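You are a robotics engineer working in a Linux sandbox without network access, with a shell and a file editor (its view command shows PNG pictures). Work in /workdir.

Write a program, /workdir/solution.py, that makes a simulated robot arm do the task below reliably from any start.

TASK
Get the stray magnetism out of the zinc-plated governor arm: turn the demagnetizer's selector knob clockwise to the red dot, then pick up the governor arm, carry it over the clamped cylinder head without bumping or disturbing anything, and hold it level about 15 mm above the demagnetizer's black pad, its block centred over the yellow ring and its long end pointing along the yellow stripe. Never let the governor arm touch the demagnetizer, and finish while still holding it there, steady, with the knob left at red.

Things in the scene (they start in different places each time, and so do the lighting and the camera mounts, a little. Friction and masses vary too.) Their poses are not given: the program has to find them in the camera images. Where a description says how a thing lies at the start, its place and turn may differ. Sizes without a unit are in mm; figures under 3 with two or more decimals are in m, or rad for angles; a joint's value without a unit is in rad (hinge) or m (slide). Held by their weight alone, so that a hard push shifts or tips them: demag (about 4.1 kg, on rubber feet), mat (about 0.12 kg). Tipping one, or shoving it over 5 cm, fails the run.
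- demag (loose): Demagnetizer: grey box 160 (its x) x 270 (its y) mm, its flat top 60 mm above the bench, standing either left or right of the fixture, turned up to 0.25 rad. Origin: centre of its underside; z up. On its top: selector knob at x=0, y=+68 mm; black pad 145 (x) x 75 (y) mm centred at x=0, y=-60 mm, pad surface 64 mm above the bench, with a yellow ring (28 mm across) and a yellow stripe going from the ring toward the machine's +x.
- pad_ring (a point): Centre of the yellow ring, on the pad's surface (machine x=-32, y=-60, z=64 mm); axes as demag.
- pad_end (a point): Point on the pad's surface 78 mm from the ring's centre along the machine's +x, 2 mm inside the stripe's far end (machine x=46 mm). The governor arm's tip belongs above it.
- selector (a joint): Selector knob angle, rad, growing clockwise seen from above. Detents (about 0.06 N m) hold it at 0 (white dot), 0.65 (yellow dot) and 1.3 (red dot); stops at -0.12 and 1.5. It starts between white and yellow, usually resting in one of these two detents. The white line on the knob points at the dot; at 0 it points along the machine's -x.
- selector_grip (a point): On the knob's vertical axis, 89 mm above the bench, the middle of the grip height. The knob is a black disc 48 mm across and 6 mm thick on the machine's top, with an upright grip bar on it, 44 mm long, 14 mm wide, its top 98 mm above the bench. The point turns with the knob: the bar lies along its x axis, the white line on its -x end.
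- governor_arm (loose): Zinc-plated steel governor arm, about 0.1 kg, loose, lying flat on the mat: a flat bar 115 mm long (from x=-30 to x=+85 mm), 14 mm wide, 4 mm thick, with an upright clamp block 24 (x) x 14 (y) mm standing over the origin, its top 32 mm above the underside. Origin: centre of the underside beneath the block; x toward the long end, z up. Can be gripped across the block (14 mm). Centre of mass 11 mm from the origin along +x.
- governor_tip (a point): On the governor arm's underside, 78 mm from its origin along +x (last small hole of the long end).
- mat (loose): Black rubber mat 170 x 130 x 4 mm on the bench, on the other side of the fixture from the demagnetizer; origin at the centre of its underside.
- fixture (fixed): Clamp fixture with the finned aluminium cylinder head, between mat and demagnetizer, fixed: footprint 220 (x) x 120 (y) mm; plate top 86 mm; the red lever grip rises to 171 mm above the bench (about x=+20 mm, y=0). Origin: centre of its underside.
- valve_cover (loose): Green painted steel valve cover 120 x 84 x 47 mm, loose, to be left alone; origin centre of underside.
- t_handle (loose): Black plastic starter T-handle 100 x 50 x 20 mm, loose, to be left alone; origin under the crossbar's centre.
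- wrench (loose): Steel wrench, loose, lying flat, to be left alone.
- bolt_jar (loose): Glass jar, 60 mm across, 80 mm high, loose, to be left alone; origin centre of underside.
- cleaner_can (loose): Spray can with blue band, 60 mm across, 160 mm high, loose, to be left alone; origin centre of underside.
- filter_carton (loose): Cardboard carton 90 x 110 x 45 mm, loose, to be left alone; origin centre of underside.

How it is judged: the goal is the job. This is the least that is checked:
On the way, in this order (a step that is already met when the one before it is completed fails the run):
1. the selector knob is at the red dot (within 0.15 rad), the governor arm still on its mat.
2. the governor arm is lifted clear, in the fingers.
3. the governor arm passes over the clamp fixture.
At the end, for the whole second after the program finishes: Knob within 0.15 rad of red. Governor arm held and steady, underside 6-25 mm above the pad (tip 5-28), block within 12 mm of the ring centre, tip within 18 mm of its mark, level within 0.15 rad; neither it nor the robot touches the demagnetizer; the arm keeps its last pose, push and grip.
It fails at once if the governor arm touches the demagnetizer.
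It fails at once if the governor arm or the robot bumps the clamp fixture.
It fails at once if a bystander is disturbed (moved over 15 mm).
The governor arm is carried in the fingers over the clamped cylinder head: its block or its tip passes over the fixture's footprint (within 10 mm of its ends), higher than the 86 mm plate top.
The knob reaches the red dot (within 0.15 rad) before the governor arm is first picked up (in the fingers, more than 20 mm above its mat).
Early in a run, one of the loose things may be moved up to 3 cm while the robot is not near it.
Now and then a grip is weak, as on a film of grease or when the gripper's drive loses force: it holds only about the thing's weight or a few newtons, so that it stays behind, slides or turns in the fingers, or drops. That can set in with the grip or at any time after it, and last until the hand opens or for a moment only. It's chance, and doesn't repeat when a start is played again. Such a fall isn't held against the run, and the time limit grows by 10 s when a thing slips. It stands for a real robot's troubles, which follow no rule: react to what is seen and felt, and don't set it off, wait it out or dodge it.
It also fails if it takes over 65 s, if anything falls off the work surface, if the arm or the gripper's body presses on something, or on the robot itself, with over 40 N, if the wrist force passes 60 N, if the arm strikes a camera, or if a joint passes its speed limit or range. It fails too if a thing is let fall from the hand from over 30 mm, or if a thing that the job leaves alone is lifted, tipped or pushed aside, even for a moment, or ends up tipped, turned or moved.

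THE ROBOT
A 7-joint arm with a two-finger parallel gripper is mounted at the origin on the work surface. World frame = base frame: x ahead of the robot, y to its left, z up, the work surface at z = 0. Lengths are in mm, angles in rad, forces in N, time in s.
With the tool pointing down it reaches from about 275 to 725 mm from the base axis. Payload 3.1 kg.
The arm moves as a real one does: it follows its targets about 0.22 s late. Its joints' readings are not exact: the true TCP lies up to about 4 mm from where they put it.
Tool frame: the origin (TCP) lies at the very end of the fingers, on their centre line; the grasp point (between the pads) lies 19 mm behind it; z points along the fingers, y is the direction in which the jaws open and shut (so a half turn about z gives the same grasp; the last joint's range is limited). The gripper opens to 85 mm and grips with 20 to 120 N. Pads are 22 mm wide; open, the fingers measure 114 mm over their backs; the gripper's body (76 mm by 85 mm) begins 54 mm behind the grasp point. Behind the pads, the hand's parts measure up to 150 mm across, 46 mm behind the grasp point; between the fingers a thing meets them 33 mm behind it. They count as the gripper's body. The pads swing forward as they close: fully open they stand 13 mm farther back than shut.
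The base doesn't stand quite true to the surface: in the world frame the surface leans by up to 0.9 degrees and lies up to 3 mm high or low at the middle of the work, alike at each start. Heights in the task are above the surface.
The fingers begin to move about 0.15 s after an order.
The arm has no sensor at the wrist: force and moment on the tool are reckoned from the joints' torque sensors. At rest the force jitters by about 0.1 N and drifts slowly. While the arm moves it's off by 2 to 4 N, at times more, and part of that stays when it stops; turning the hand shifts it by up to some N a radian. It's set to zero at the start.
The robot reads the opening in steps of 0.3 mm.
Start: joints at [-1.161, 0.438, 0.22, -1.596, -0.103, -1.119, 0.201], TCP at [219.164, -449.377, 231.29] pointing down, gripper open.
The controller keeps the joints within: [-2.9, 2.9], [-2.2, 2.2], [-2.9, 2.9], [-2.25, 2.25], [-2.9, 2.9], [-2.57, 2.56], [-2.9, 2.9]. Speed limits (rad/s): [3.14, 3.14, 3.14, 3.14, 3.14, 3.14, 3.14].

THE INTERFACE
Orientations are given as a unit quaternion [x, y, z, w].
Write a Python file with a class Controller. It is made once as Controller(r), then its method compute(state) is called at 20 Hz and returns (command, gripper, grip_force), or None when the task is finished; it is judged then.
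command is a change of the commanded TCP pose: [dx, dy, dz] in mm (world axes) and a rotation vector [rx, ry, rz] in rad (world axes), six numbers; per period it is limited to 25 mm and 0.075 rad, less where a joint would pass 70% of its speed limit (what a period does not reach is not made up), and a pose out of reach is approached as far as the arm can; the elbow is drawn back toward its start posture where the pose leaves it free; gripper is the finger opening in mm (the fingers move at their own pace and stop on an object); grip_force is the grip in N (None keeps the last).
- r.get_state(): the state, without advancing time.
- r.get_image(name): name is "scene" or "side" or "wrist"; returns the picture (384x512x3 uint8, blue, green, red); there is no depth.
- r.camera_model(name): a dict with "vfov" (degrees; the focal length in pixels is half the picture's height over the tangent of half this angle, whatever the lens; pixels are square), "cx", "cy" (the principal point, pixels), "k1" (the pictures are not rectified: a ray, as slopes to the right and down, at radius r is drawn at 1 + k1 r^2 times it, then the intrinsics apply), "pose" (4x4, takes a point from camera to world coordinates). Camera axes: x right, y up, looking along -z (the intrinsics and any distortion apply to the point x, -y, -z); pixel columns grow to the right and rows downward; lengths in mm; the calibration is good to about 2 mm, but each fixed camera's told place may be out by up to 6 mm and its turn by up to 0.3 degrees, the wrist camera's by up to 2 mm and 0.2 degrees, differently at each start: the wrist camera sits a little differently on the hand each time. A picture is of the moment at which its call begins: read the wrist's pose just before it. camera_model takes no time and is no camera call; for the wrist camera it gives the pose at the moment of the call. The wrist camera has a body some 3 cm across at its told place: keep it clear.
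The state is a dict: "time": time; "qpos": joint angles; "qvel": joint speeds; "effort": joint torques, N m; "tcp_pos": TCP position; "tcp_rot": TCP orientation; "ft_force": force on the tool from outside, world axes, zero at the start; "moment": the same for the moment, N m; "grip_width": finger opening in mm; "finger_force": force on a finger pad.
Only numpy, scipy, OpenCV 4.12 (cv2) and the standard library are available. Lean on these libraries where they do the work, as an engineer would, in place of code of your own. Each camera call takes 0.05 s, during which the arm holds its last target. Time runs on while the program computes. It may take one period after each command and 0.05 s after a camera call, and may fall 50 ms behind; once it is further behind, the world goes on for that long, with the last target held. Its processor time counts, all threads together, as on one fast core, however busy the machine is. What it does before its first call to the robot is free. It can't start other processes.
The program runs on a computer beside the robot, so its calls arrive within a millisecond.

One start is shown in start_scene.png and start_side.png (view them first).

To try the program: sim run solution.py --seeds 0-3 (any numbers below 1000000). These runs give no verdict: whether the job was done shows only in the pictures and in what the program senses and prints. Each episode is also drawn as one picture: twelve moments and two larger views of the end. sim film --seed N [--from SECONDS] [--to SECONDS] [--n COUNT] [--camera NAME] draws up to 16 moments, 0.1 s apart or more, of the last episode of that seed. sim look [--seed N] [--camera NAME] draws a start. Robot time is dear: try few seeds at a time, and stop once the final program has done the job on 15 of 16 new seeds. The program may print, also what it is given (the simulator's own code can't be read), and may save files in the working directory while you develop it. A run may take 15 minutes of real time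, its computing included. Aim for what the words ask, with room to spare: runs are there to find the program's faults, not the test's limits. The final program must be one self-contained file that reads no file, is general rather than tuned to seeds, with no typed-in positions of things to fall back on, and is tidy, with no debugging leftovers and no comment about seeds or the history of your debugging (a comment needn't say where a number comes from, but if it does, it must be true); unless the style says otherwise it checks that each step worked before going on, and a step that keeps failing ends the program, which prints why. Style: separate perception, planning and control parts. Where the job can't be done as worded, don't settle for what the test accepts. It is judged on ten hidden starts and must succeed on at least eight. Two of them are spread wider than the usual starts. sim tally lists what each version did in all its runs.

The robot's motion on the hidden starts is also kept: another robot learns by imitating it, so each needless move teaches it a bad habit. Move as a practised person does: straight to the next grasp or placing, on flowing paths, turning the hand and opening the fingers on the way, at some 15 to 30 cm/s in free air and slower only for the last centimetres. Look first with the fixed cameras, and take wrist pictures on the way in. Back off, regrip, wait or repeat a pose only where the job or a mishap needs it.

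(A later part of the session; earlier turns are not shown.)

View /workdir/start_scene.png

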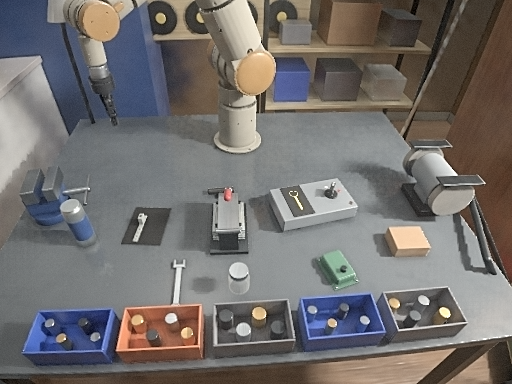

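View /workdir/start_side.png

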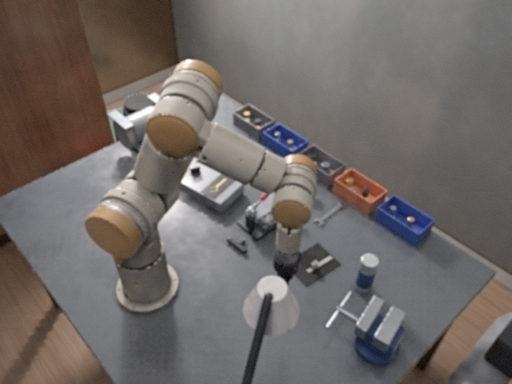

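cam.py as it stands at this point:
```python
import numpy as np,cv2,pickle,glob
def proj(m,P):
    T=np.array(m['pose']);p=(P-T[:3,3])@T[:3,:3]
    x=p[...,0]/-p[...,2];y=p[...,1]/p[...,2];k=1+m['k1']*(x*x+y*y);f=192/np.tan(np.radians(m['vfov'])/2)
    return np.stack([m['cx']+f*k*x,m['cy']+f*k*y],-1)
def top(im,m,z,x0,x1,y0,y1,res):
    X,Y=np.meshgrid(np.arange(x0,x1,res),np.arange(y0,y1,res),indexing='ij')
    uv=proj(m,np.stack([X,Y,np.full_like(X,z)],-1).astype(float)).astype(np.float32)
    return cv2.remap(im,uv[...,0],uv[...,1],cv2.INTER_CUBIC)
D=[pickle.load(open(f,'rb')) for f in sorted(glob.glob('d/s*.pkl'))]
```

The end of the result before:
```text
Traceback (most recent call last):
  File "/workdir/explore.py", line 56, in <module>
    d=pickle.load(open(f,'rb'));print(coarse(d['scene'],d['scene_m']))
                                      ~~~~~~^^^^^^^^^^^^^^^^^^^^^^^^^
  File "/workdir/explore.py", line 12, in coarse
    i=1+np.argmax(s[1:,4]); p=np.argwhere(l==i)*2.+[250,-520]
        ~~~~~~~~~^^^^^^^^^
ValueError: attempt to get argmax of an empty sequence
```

```bash
cd /workdir; sed -i 's/(dark<90)/(dark<115)/; s/yel>45/yel>35/' explore.py; python3 explore.py
```

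```text
(array([ 366.90672256, -268.45719754]), array([ 384.01853276, -137.63217719]), np.float64(0.11491780498850021), array([408., 398.]))
(array([ 478.11294636, -307.11067384]), array([ 512.45584718, -179.71928809]), np.float64(-0.018347017358306433), array([506., 338.]))
(array([ 386.96465997, -328.42316555]), array([ 452.38522991, -213.84503052]), np.float64(-0.27382098084163564), array([484., 300.]))
(array([ 354., -358.]), array([ 386., -230.]), np.float64(0.0), array([488., 276.]))
(array([564.43036435, 471.45848806]), array([646.08151147, 575.09771893]), np.float64(-0.42230363149648115), array([ 500., -292.]))
(array([484.06376081, 298.45426328]), array([539.03291872, 418.39754855]), np.float64(-0.1847502142597784), array([ 504., -244.]))
Traceback (most recent call last):
  File "/workdir/explore.py", line 56, in <module>
    d=pickle.load(open(f,'rb'));print(coarse(d['scene'],d['scene_m']))
                                      ~~~~~~^^^^^^^^^^^^^^^^^^^^^^^^^
  File "/workdir/explore.py", line 12, in coarse
    i=1+np.argmax(s[1:,4]); p=np.argwhere(l==i)*2.+[250,-520]
        ~~~~~~~~~^^^^^^^^^
ValueError: attempt to get argmax of an empty sequence
```

```bash
cd /workdir; for s in 0 2 5; do sim run explore.py --seeds $s; done; python3 -c "
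import pickle,cv2,numpy as np
from scipy.spatial.transform import Rotation as R
np.set_printoptions(precision=2,suppress=True,linewidth=150)
log,pics=pickle.load(open('d/e00.pkl','rb'))
for t,q,st in log[::3]:
    M=R.from_quat(st['tcp_rot']).as_matrix()
    print('%.2f %.2f'%(t,st['time']),q,st['tcp_pos']-q[:3],'%.3f'%(np.arctan2(M[1,0],M[0,0])-q[3]),M[:2,2]*100,st['ft_force'],st['grip_width'])
ims=[p[3] for p in pics[4:]][::2][:20]
ims+= [ims[0]*0]*(20-len(ims))
cv2.imwrite('pics/w.png',np.vstack([np.hstack(ims[i*4:i*4+4]) for i in range(5)]))
print(len(pics))
"
```

View /workdir/pics/w.png

```text
seed 0: ran (16.75 s)
  peaks (forces smoothed over 0.04 s; joint_speed as a share of its limit): {'wrist_N': 1.25, 'joint_speed': 0.39}
  printed:
    [ 366.90672256 -268.45719754] [ 384.01853276 -137.63217719] 0.11491780498850021 [408. 398.]
seed 0 drawn, picture: /workdir/pics/film_17_0.png
1 run
seed 2: ran (16.75 s)
  peaks (forces smoothed over 0.04 s; joint_speed as a share of its limit): {'wrist_N': 1.29, 'joint_speed': 0.39}
  printed:
    [ 386.96465997 -328.42316555] [ 452.38522991 -213.84503052] -0.27382098084163564 [484. 300.]
seed 2 drawn, picture: /workdir/pics/film_18_2.png
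1 run
seed 5: ran (16.75 s)
  peaks (forces smoothed over 0.04 s; joint_speed as a share of its limit): {'wrist_N': 2.16, 'joint_speed': 0.63}
  printed:
    [564.43036435 471.45848806] [646.08151147 575.09771893] -0.42230363149648115 [ 500. -292.]
seed 5 drawn, picture: /workdir/pics/film_19_5.png
1 run
0.05 0.00 [ 219.11 -445.02  229.4    -1.11] [-0.77 -1.44 -0.  ] -0.006 [-0.23  0.58] [0. 0. 0.] 85.26
0.20 0.20 [ 222.97 -437.82  229.41   -1.08] [-4.74 -8.77  0.25] -0.035 [-0.22  0.52] [-0.49 -0.27 -0.37] 85.26
0.35 0.35 [ 229.7  -425.28  229.44   -1.03] [-10.69 -19.84   1.87] -0.073 [-0.16  0.2 ] [-1.62 -2.29 -0.  ] 66.12
0.55 0.55 [ 242.38 -401.64  229.48   -0.94] [-15.55 -31.46   1.99] -0.115 [-0.14  0.02] [-1.59 -1.52 -1.03] 40.02
0.70 0.70 [ 254.12 -379.76  229.53   -0.85] [-18.38 -38.04   2.09] -0.138 [-0.17 -0.1 ] [-2.26 -0.33 -1.46] 40.02
0.90 0.85 [ 271.93 -346.57  229.59   -0.72] [-24.68 -51.08   2.22] -0.192 [-0.05 -0.08] [-0.96 -0.41  0.51] 40.02
1.05 1.05 [ 286.34 -319.71  229.64   -0.61] [-23.75 -49.62   2.11] -0.185 [-0.01 -0.08] [-2.73 -0.79 -1.31] 40.02
1.20 1.20 [ 301.18 -292.05  229.7    -0.5 ] [-23.74 -50.19   2.21] -0.188 [ 0.02 -0.05] [-1.86  0.59 -1.11] 40.02
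1.40 1.40 [ 320.89 -255.31  229.77   -0.35] [-23.77 -50.64   2.55] -0.191 [ 0.08 -0.1 ] [-3.    2.35 -2.27] 40.02
1.55 1.55 [ 335.06 -228.89  229.82   -0.25] [-24.14 -51.14   2.51] -0.191 [ 0.07 -0.14] [-4.17 -0.58 -0.95] 40.02
1.70 1.70 [ 348.23 -204.34  229.87   -0.15] [-22.06 -47.32   2.67] -0.176 [ 0.11 -0.15] [-5.51 -0.99 -0.94] 40.02
1.90 1.90 [ 363.49 -175.9   229.93   -0.04] [-19.79 -42.82   2.79] -0.159 [ 0.15 -0.17] [-4.04 -1.8  -1.17] 40.02
2.05 2.05 [ 372.65 -158.82  229.96    0.03] [-16.61 -36.27   2.64] -0.135 [ 0.17 -0.06] [-4.23 -0.92 -1.73] 40.02
2.25 2.20 [ 381.01 -143.25  229.99    0.09] [-14.11 -30.87   2.57] -0.116 [0.21 0.08] [-5.75 -0.24 -1.07] 40.02
2.40 2.40 [ 383.82 -138.    230.      0.11] [ -7.42 -17.18   2.53] -0.061 [0.22 0.03] [-6.35 -1.9  -2.66] 40.02
2.55 2.55 [ 384.02 -137.63  230.      0.11] [-2.65 -7.66  2.7 ] -0.022 [ 0.27 -0.1 ] [-5.44 -2.57 -1.13] 40.02
2.75 2.75 [ 384.02 -137.63  230.      0.11] [ 1.39 -3.49  2.18] -0.003 [ 0.34 -0.06] [-4.95 -2.47 -1.24] 40.02
2.90 2.90 [ 384.02 -137.63  230.      0.11] [ 1.   -3.51  1.97] -0.001 [ 0.1  -0.13] [-4.78 -2.41 -1.11] 40.02
3.05 3.05 [ 384.02 -137.63  230.      0.11] [ 0.96 -3.98  2.08] 0.000 [ 0.03 -0.26] [-4.15 -1.98 -1.41] 40.02
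3.25 3.25 [ 384.02 -137.63  230.      0.11] [ 0.87 -3.4   1.93] -0.000 [-0.01 -0.13] [-4.01 -2.52 -1.07] 40.02
3.45 3.45 [ 384.02 -137.63  219.08    0.11] [ 0.82 -3.14 12.76] -0.000 [-0.01 -0.07] [-4.35 -2.48 -0.63] 40.02
3.60 3.60 [ 384.02 -137.63  200.42    0.11] [ 2.09 -3.17 27.93] -0.001 [ 0.15 -0.01] [-5.46 -2.02 -0.67] 40.02
3.80 3.80 [ 384.02 -137.63  169.65    0.11] [ 1.39 -1.94 38.75] -0.001 [0.01 0.34] [-5.7  -2.42 -0.6 ] 40.02
3.95 3.95 [ 384.02 -137.63  147.68    0.11] [ 2.37 -2.33 41.4 ] -0.002 [0.19 0.24] [-6.59 -1.52  0.09] 40.02
4.10 4.10 [ 384.02 -137.63  131.38    0.11] [ 1.59 -2.19 34.09] -0.002 [-0.07  0.3 ] [-5.71 -1.1  -0.54] 40.02
4.30 4.30 [ 384.02 -137.63  125.      0.11] [ 0.95 -1.97 15.71] -0.002 [-0.25  0.34] [-4.25 -1.71 -2.01] 40.02
4.45 4.45 [ 384.02 -137.63  125.      0.11] [ 0.82 -2.37  6.02] -0.001 [-0.17  0.19] [-5.63 -2.02 -2.35] 40.02
4.65 4.60 [ 384.02 -137.63  125.      0.11] [ 1.03 -2.87  3.26] -0.002 [-0.02  0.01] [-5.45 -2.08 -0.41] 40.02
4.80 4.80 [ 384.02 -137.63  125.      0.11] [-0.25 -3.56  2.05] 0.001 [-0.22 -0.22] [-5.86 -2.   -0.67] 40.02
4.95 4.95 [ 384.02 -137.63  125.      0.11] [-1.29 -2.84  1.36] 0.000 [-0.36 -0.04] [-5.94 -1.88 -1.32] 40.02
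5.20 5.15 [ 384.02 -137.63  125.      0.09] [ 0.4  -2.95  1.79] 0.025 [-0.07 -0.04] [-6.46 -2.4  -1.09] 40.02
5.35 5.35 [ 384.02 -137.63  125.     -0.03] [ 0.81 -2.9   1.81] 0.137 [ 0.01 -0.01] [-6.67 -2.07 -0.66] 40.02
5.50 5.50 [ 384.02 -137.63  125.     -0.22] [ 1.27 -3.06  1.87] 0.259 [ 0.16 -0.01] [-5.82 -2.16 -1.15] 40.02
5.70 5.70 [ 384.02 -137.63  125.     -0.54] [ 2.42 -3.21  1.76] 0.394 [ 0.45 -0.06] [-5.07 -2.05 -1.87] 40.02
5.85 5.85 [ 384.02 -137.63  125.     -0.77] [ 2.62 -3.11  1.69] 0.465 [ 0.51 -0.04] [-4.31  0.96 -1.49] 40.02
6.05 6.00 [ 384.02 -137.63  125.     -1.04] [ 2.63 -3.16  1.6 ] 0.525 [ 0.5  -0.05] [-3.24  1.07 -1.11] 40.02
6.20 6.20 [ 384.02 -137.63  125.     -1.16] [ 2.72 -3.05  1.5 ] 0.395 [ 0.47 -0.08] [-1.35  0.35 -1.03] 40.02
6.35 6.35 [ 384.02 -137.63  125.     -1.19] [ 2.8  -3.07  1.51] 0.273 [ 0.48 -0.11] [-1.25  1.43 -0.74] 40.02
6.55 6.55 [ 384.02 -137.63  125.     -1.19] [ 2.81 -2.97  1.52] 0.177 [ 0.45 -0.12] [-1.73  0.46 -0.25] 40.02
6.70 6.70 [ 384.02 -137.63  125.     -1.19] [ 1.84 -2.73  1.5 ] 0.155 [ 0.19 -0.05] [-1.25  1.55 -0.48] 40.02
6.85 6.85 [ 384.02 -137.63  125.     -1.19] [ 2.34 -1.56  1.26] 0.149 [0.15 0.09] [-1.85  1.81 -1.28] 40.02
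7.05 7.05 [ 384.02 -137.63  125.     -1.19] [ 1.61 -2.06  0.82] 0.148 [-0.1   0.07] [-2.19  1.29 -1.09] 40.02
7.25 7.25 [ 384.02 -137.63  131.38   -1.19] [ 0.98 -2.69 -4.7 ] 0.147 [-0.05  0.04] [-1.73  2.07 -1.29] 40.02
7.40 7.40 [ 384.02 -137.63  147.68   -1.19] [  0.2   -2.72 -18.75] 0.147 [-0.17  0.06] [-1.03  1.04 -1.69] 40.02
7.60 7.55 [ 384.02 -137.63  177.5    -1.19] [ -2.97  -2.08 -39.15] 0.147 [-0.71  0.19] [-0.63  2.02 -2.37] 40.02
7.75 7.75 [ 384.02 -137.63  200.42   -1.19] [ -0.6   -2.52 -38.44] 0.147 [-0.28  0.1 ] [-0.22  1.38 -3.08] 40.02
7.90 7.90 [ 384.02 -137.63  219.08   -1.19] [ -0.09  -2.76 -33.63] 0.147 [-0.11  0.05] [-0.3   1.03 -0.94] 40.02
8.10 8.10 [ 384.02 -137.63  230.     -1.19] [  0.25  -2.89 -17.02] 0.147 [0.09 0.  ] [-0.19  1.71 -0.81] 40.02
8.25 8.25 [ 384.02 -137.63  230.     -1.19] [ 0.41 -2.9  -4.84] 0.147 [ 0.09 -0.01] [-2.27 -0.37 -0.06] 40.02
8.40 8.40 [ 384.02 -137.63  230.     -1.19] [ 0.56 -2.85 -0.19] 0.147 [-0.    0.01] [-2.5  -0.08  0.08] 40.02
8.60 8.60 [ 384.02 -137.63  230.     -1.19] [ 0.49 -2.86  1.18] 0.147 [-0.1   0.03] [-1.84 -0.18 -0.4 ] 40.02
8.75 8.75 [ 384.02 -137.63  230.     -1.19] [ 1.11 -3.03  1.86] 0.147 [ 0.03 -0.01] [-1.92  0.2  -0.45] 40.02
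8.95 8.90 [ 384.02 -137.63  230.     -1.19] [ 2.02 -3.17  2.47] 0.147 [ 0.21 -0.04] [-2.11  0.3  -0.56] 40.02
9.15 9.15 [ 384.   -127.9   230.     -1.16] [  1.86 -12.83   2.49] 0.126 [ 0.18 -0.04] [-2.2  -0.36 -0.19] 40.02
9.30 9.30 [ 383.96 -109.08  230.     -1.12] [ -0.13 -29.11   2.03] 0.088 [-0.14  0.01] [-1.6  -1.45  0.79] 40.02
9.50 9.50 [383.89 -71.27 230.    -1.04] [ -0.37 -47.67   2.01] 0.047 [-0.28  0.08] [-0.38  0.13 -2.26] 40.02
9.65 9.65 [383.82 -35.17 230.    -0.96] [  0.7 -60.6   2.1] 0.019 [-0.14  0.01] [-2.31 -2.31 -0.22] 40.02
9.80 9.80 [383.75   6.02 230.    -0.87] [  1.05 -69.12   2.22] -0.000 [-0.13  0.02] [-1.27 -0.92  0.1 ] 40.02
10.00 10.00 [383.63  66.46 230.    -0.73] [  1.4  -81.35   2.45] -0.026 [-0.06  0.02] [-3.57 -1.86 -1.48] 40.02
10.15 10.15 [383.54 114.12 230.    -0.63] [  1.72 -88.32   2.43] -0.035 [-0.07 -0.04] [-1.44 -0.11  0.29] 40.02
10.35 10.30 [383.42 178.16 230.    -0.49] [   2.11 -106.17    2.18] -0.071 [ 0.13 -0.01] [-2.23 -0.49 -0.27] 40.02
10.50 10.50 [383.33 224.75 230.    -0.38] [  1.72 -95.46   3.85] -0.040 [0.66 0.03] [-4.51 -1.43 -0.67] 40.02
10.65 10.65 [383.25 268.56 230.    -0.29] [  1.93 -93.18   3.83] -0.027 [0.63 0.06] [-3.48 -1.77 -0.36] 40.02
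10.85 10.85 [383.15 320.25 230.    -0.17] [  1.64 -85.06   3.71] -0.006 [0.59 0.15] [-4.92  0.9   0.15] 40.02
11.00 11.00 [383.09 352.18 230.    -0.1 ] [  1.28 -79.     3.66] 0.010 [0.52 0.01] [-4.75 -1.14 -2.55] 40.02
11.15 11.15 [383.04 376.71 230.    -0.05] [  0.89 -65.3    3.53] 0.038 [0.47 0.13] [-6.07 -1.8  -1.61] 40.02
11.35 11.35 [383.   395.5  230.    -0.01] [  0.09 -46.6    3.15] 0.078 [0.38 0.19] [-7.38 -0.89 -1.76] 40.02
11.50 11.50 [383. 398. 230.   0.] [  0.08 -29.62   3.11] 0.116 [0.31 0.14] [-5.96 -1.5  -1.38] 40.02
11.70 11.65 [383. 398. 230.   0.] [  0.29 -19.12   2.17] 0.138 [0.07 0.12] [-5.32 -1.94 -0.09] 40.02
11.85 11.85 [383. 398. 230.   0.] [  0.61 -15.76   2.07] 0.147 [0.09 0.01] [-4.55 -2.53 -1.18] 40.02
12.00 12.00 [383. 398. 230.   0.] [  2.07 -16.11   2.32] 0.149 [ 0.36 -0.16] [-3.95 -2.28 -1.43] 40.02
12.20 12.20 [383. 398. 230.   0.] [  1.29 -15.58   2.03] 0.148 [ 0.13 -0.07] [-4.   -2.02 -1.4 ] 40.02
12.40 12.40 [383.   398.   223.73   0.  ] [  0.97 -15.39   8.17] 0.148 [ 0.04 -0.03] [-4.57 -1.73 -1.03] 40.02
12.55 12.55 [383.   398.   207.02   0.  ] [  0.58 -16.37  23.14] 0.147 [-0.1  -0.33] [-4.33 -1.9  -0.2 ] 40.02
12.75 12.70 [383.  398.  173.9   0. ] [  2.17 -13.71  46.85] 0.146 [0.19 0.37] [-4.62 -1.11  0.36] 40.02
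12.90 12.90 [383. 398. 145.   0.] [  0.35 -14.21  49.79] 0.147 [-0.23  0.25] [-5.29 -2.5   1.11] 40.02
13.05 13.05 [383.  398.  116.1   0. ] [  0.23 -14.39  51.02] 0.147 [-0.33  0.14] [-4.36 -2.09  0.22] 40.02
13.25 13.25 [383.   398.    82.98   0.  ] [ -0.16 -14.75  45.81] 0.147 [-0.46  0.01] [-6.67 -2.45 -2.12] 40.02
13.40 13.40 [383.   398.    66.27   0.  ] [  0.2  -14.29  37.49] 0.147 [-0.34  0.11] [-8.02 -1.1  -0.07] 40.02
13.55 13.55 [383. 398.  60.   0.] [ -0.54 -15.04  20.57] 0.147 [-0.51 -0.07] [-6.17 -0.64 -1.01] 40.02
13.75 13.75 [383. 398.  60.   0.] [  0.14 -15.21   5.59] 0.147 [-0.25 -0.06] [-4.17 -2.61 -1.27] 40.02
13.90 13.90 [383. 398.  60.   0.] [  0.88 -15.24   3.33] 0.147 [ 0.02 -0.02] [-5.42 -1.31 -0.09] 40.02
14.10 14.05 [383. 398.  60.   0.] [  1.18 -16.42   2.3 ] 0.149 [ 0.16 -0.27] [-5.56 -0.86 -0.18] 40.02
14.25 14.25 [383. 398.  60.   0.] [  0.04 -16.71   1.44] 0.148 [-0.09 -0.28] [-5.79 -1.05  0.1 ] 40.02
14.40 14.40 [383. 398.  60.   0.] [  0.67 -15.74   1.82] 0.148 [-0.   -0.09] [-5.94 -1.85 -0.2 ] 40.02
14.60 14.60 [383. 398.  60.   0.] [  0.77 -15.44   1.83] 0.148 [-0.   -0.03] [-6.09 -2.08 -0.36] 40.02
14.75 14.75 [383. 398.  60.   0.] [  0.82 -15.36   1.84] 0.148 [-0.   -0.01] [-6.13 -2.1  -0.72] 26.68
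14.95 14.95 [383. 398.  60.   0.] [  0.9  -15.25   1.87] 0.147 [0.01 0.02] [-6.01 -2.11 -0.58] 13.92
15.10 15.10 [383. 398.  60.   0.] [  0.83 -15.17   1.85] 0.147 [0.   0.03] [-6.04 -2.09 -0.53] 13.92
15.25 15.25 [383. 398.  60.   0.] [  0.95 -15.18   1.87] 0.147 [0.02 0.04] [-6.11 -2.22 -0.4 ] 13.92
40
```

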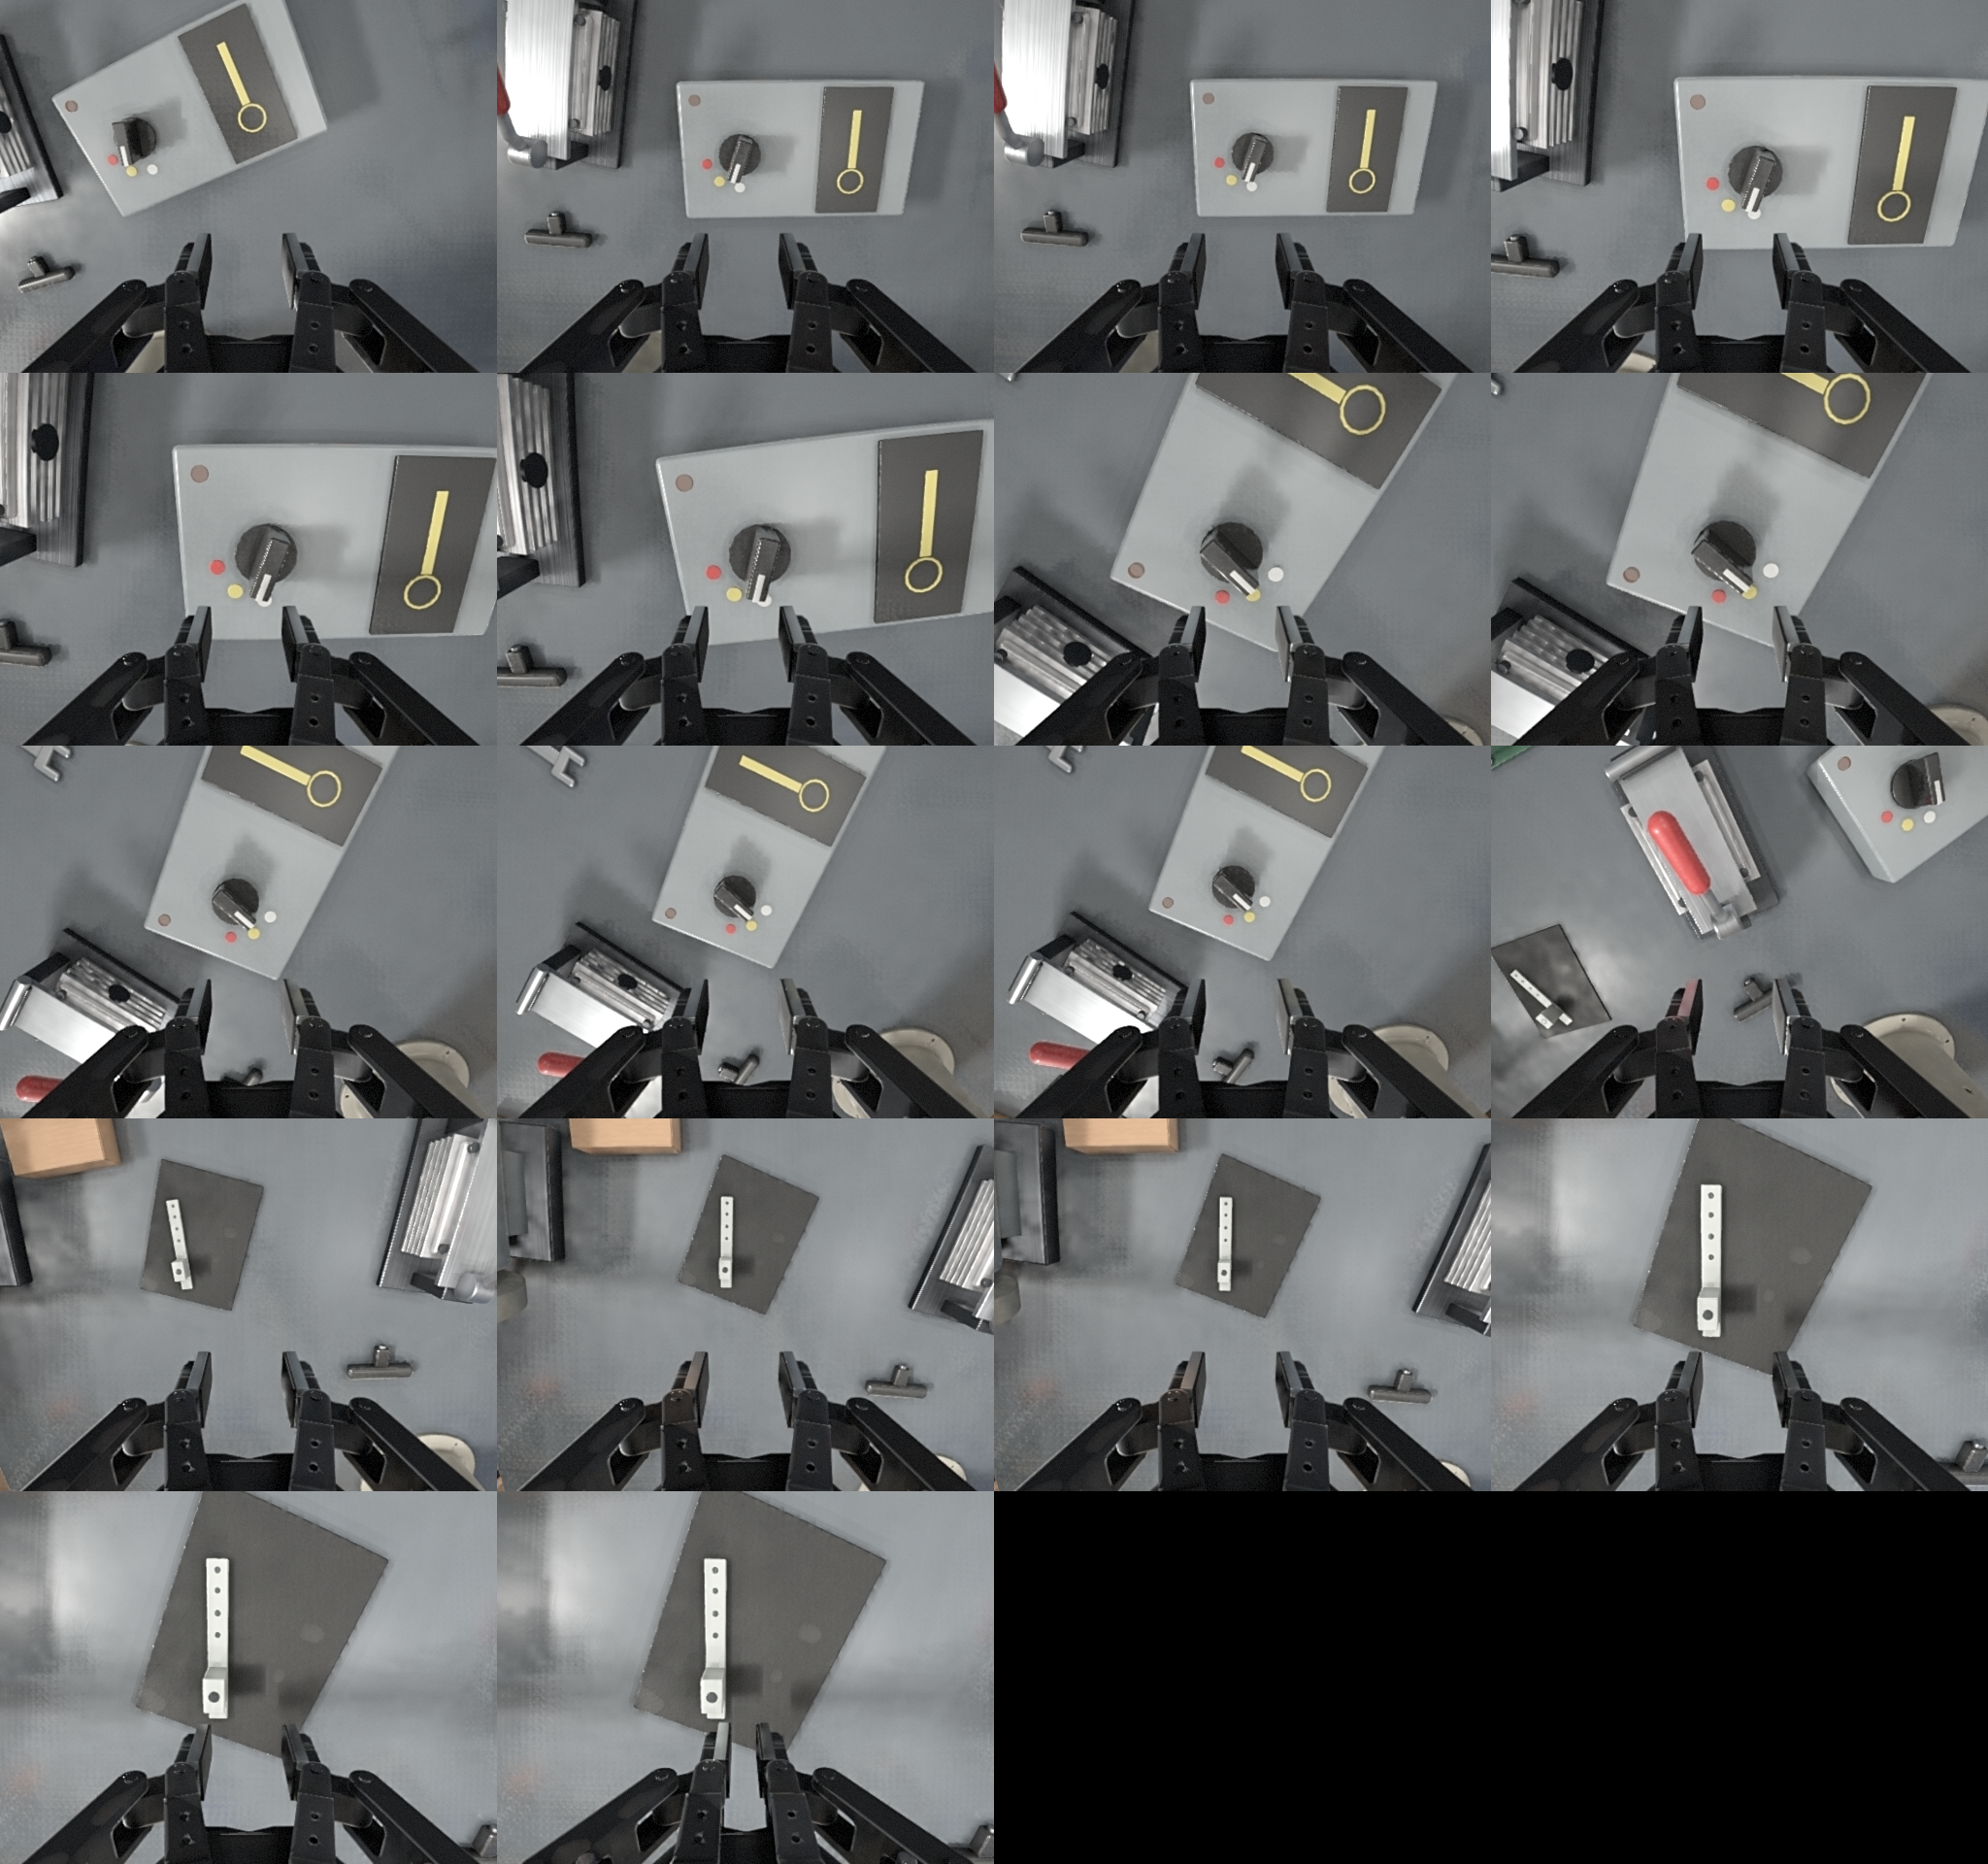

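```bash
cd /workdir; python3 -c "
from cam import *
log,pics=pickle.load(open('d/e00.pkl','rb'))
P={p[0]:p for p in pics}
_,st,m,im=P['knobdown_end'];a=top(im,m,64,300,500,-320,-60,.25)
b=top(im,m,98,330,430,-190,-90,.125)
_,st,m,im=P['matdown_end'];c=top(im,m,8,330,530,360,440,.25)
cv2.imwrite('pics/t.png',np.hstack([a,c]));
log,pics=pickle.load(open('d/e01.pkl','rb'))
P={p[0]:p for p in pics}
log,pics=pickle.load(open('d/e02.pkl','rb'))
Q={p[0]:p for p in pics}
cv2.imwrite('pics/t2.png',cv2.resize(np.vstack([np.hstack([P['knobdown_end'][3],P['close_end'][3]]),np.hstack([Q['mat_end'][3],Q['close_end'][3]])]),None,fx=1.8,fy=1.8,interpolation=cv2.INTER_CUBIC))
from scipy.spatial.transform import Rotation as R
for p in pics[1::8]:
    T=np.eye(4);T[:3,:3]=R.from_quat(p[1]['tcp_rot']).as_matrix();T[:3,3]=p[1]['tcp_pos'];print((np.linalg.inv(T)@p[2]['pose']).round(3)[:3].ravel())
"
```

View /workdir/pics/t.png

View /workdir/pics/t2.png

```text
[-0.00000e+00  9.45000e-01  3.26000e-01  8.57440e+01  1.00000e+00
  0.00000e+00 -0.00000e+00 -5.88000e-01 -1.00000e-03  3.26000e-01
 -9.45000e-01 -1.44238e+02]
[-0.00000e+00  9.45000e-01  3.26000e-01  8.57730e+01  1.00000e+00
  0.00000e+00 -1.00000e-03 -5.37000e-01 -1.00000e-03  3.26000e-01
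 -9.45000e-01 -1.44222e+02]
[-0.00000e+00  9.45000e-01  3.26000e-01  8.57250e+01  1.00000e+00
  0.00000e+00 -1.00000e-03 -5.52000e-01 -1.00000e-03  3.26000e-01
 -9.45000e-01 -1.44227e+02]
[-0.00000e+00  9.45000e-01  3.26000e-01  8.57150e+01  1.00000e+00
  0.00000e+00 -0.00000e+00 -5.80000e-01 -1.00000e-03  3.26000e-01
 -9.45000e-01 -1.44244e+02]
[  -0.       0.945    0.326   85.759    1.       0.      -0.      -0.595
   -0.       0.326   -0.945 -144.198]
```

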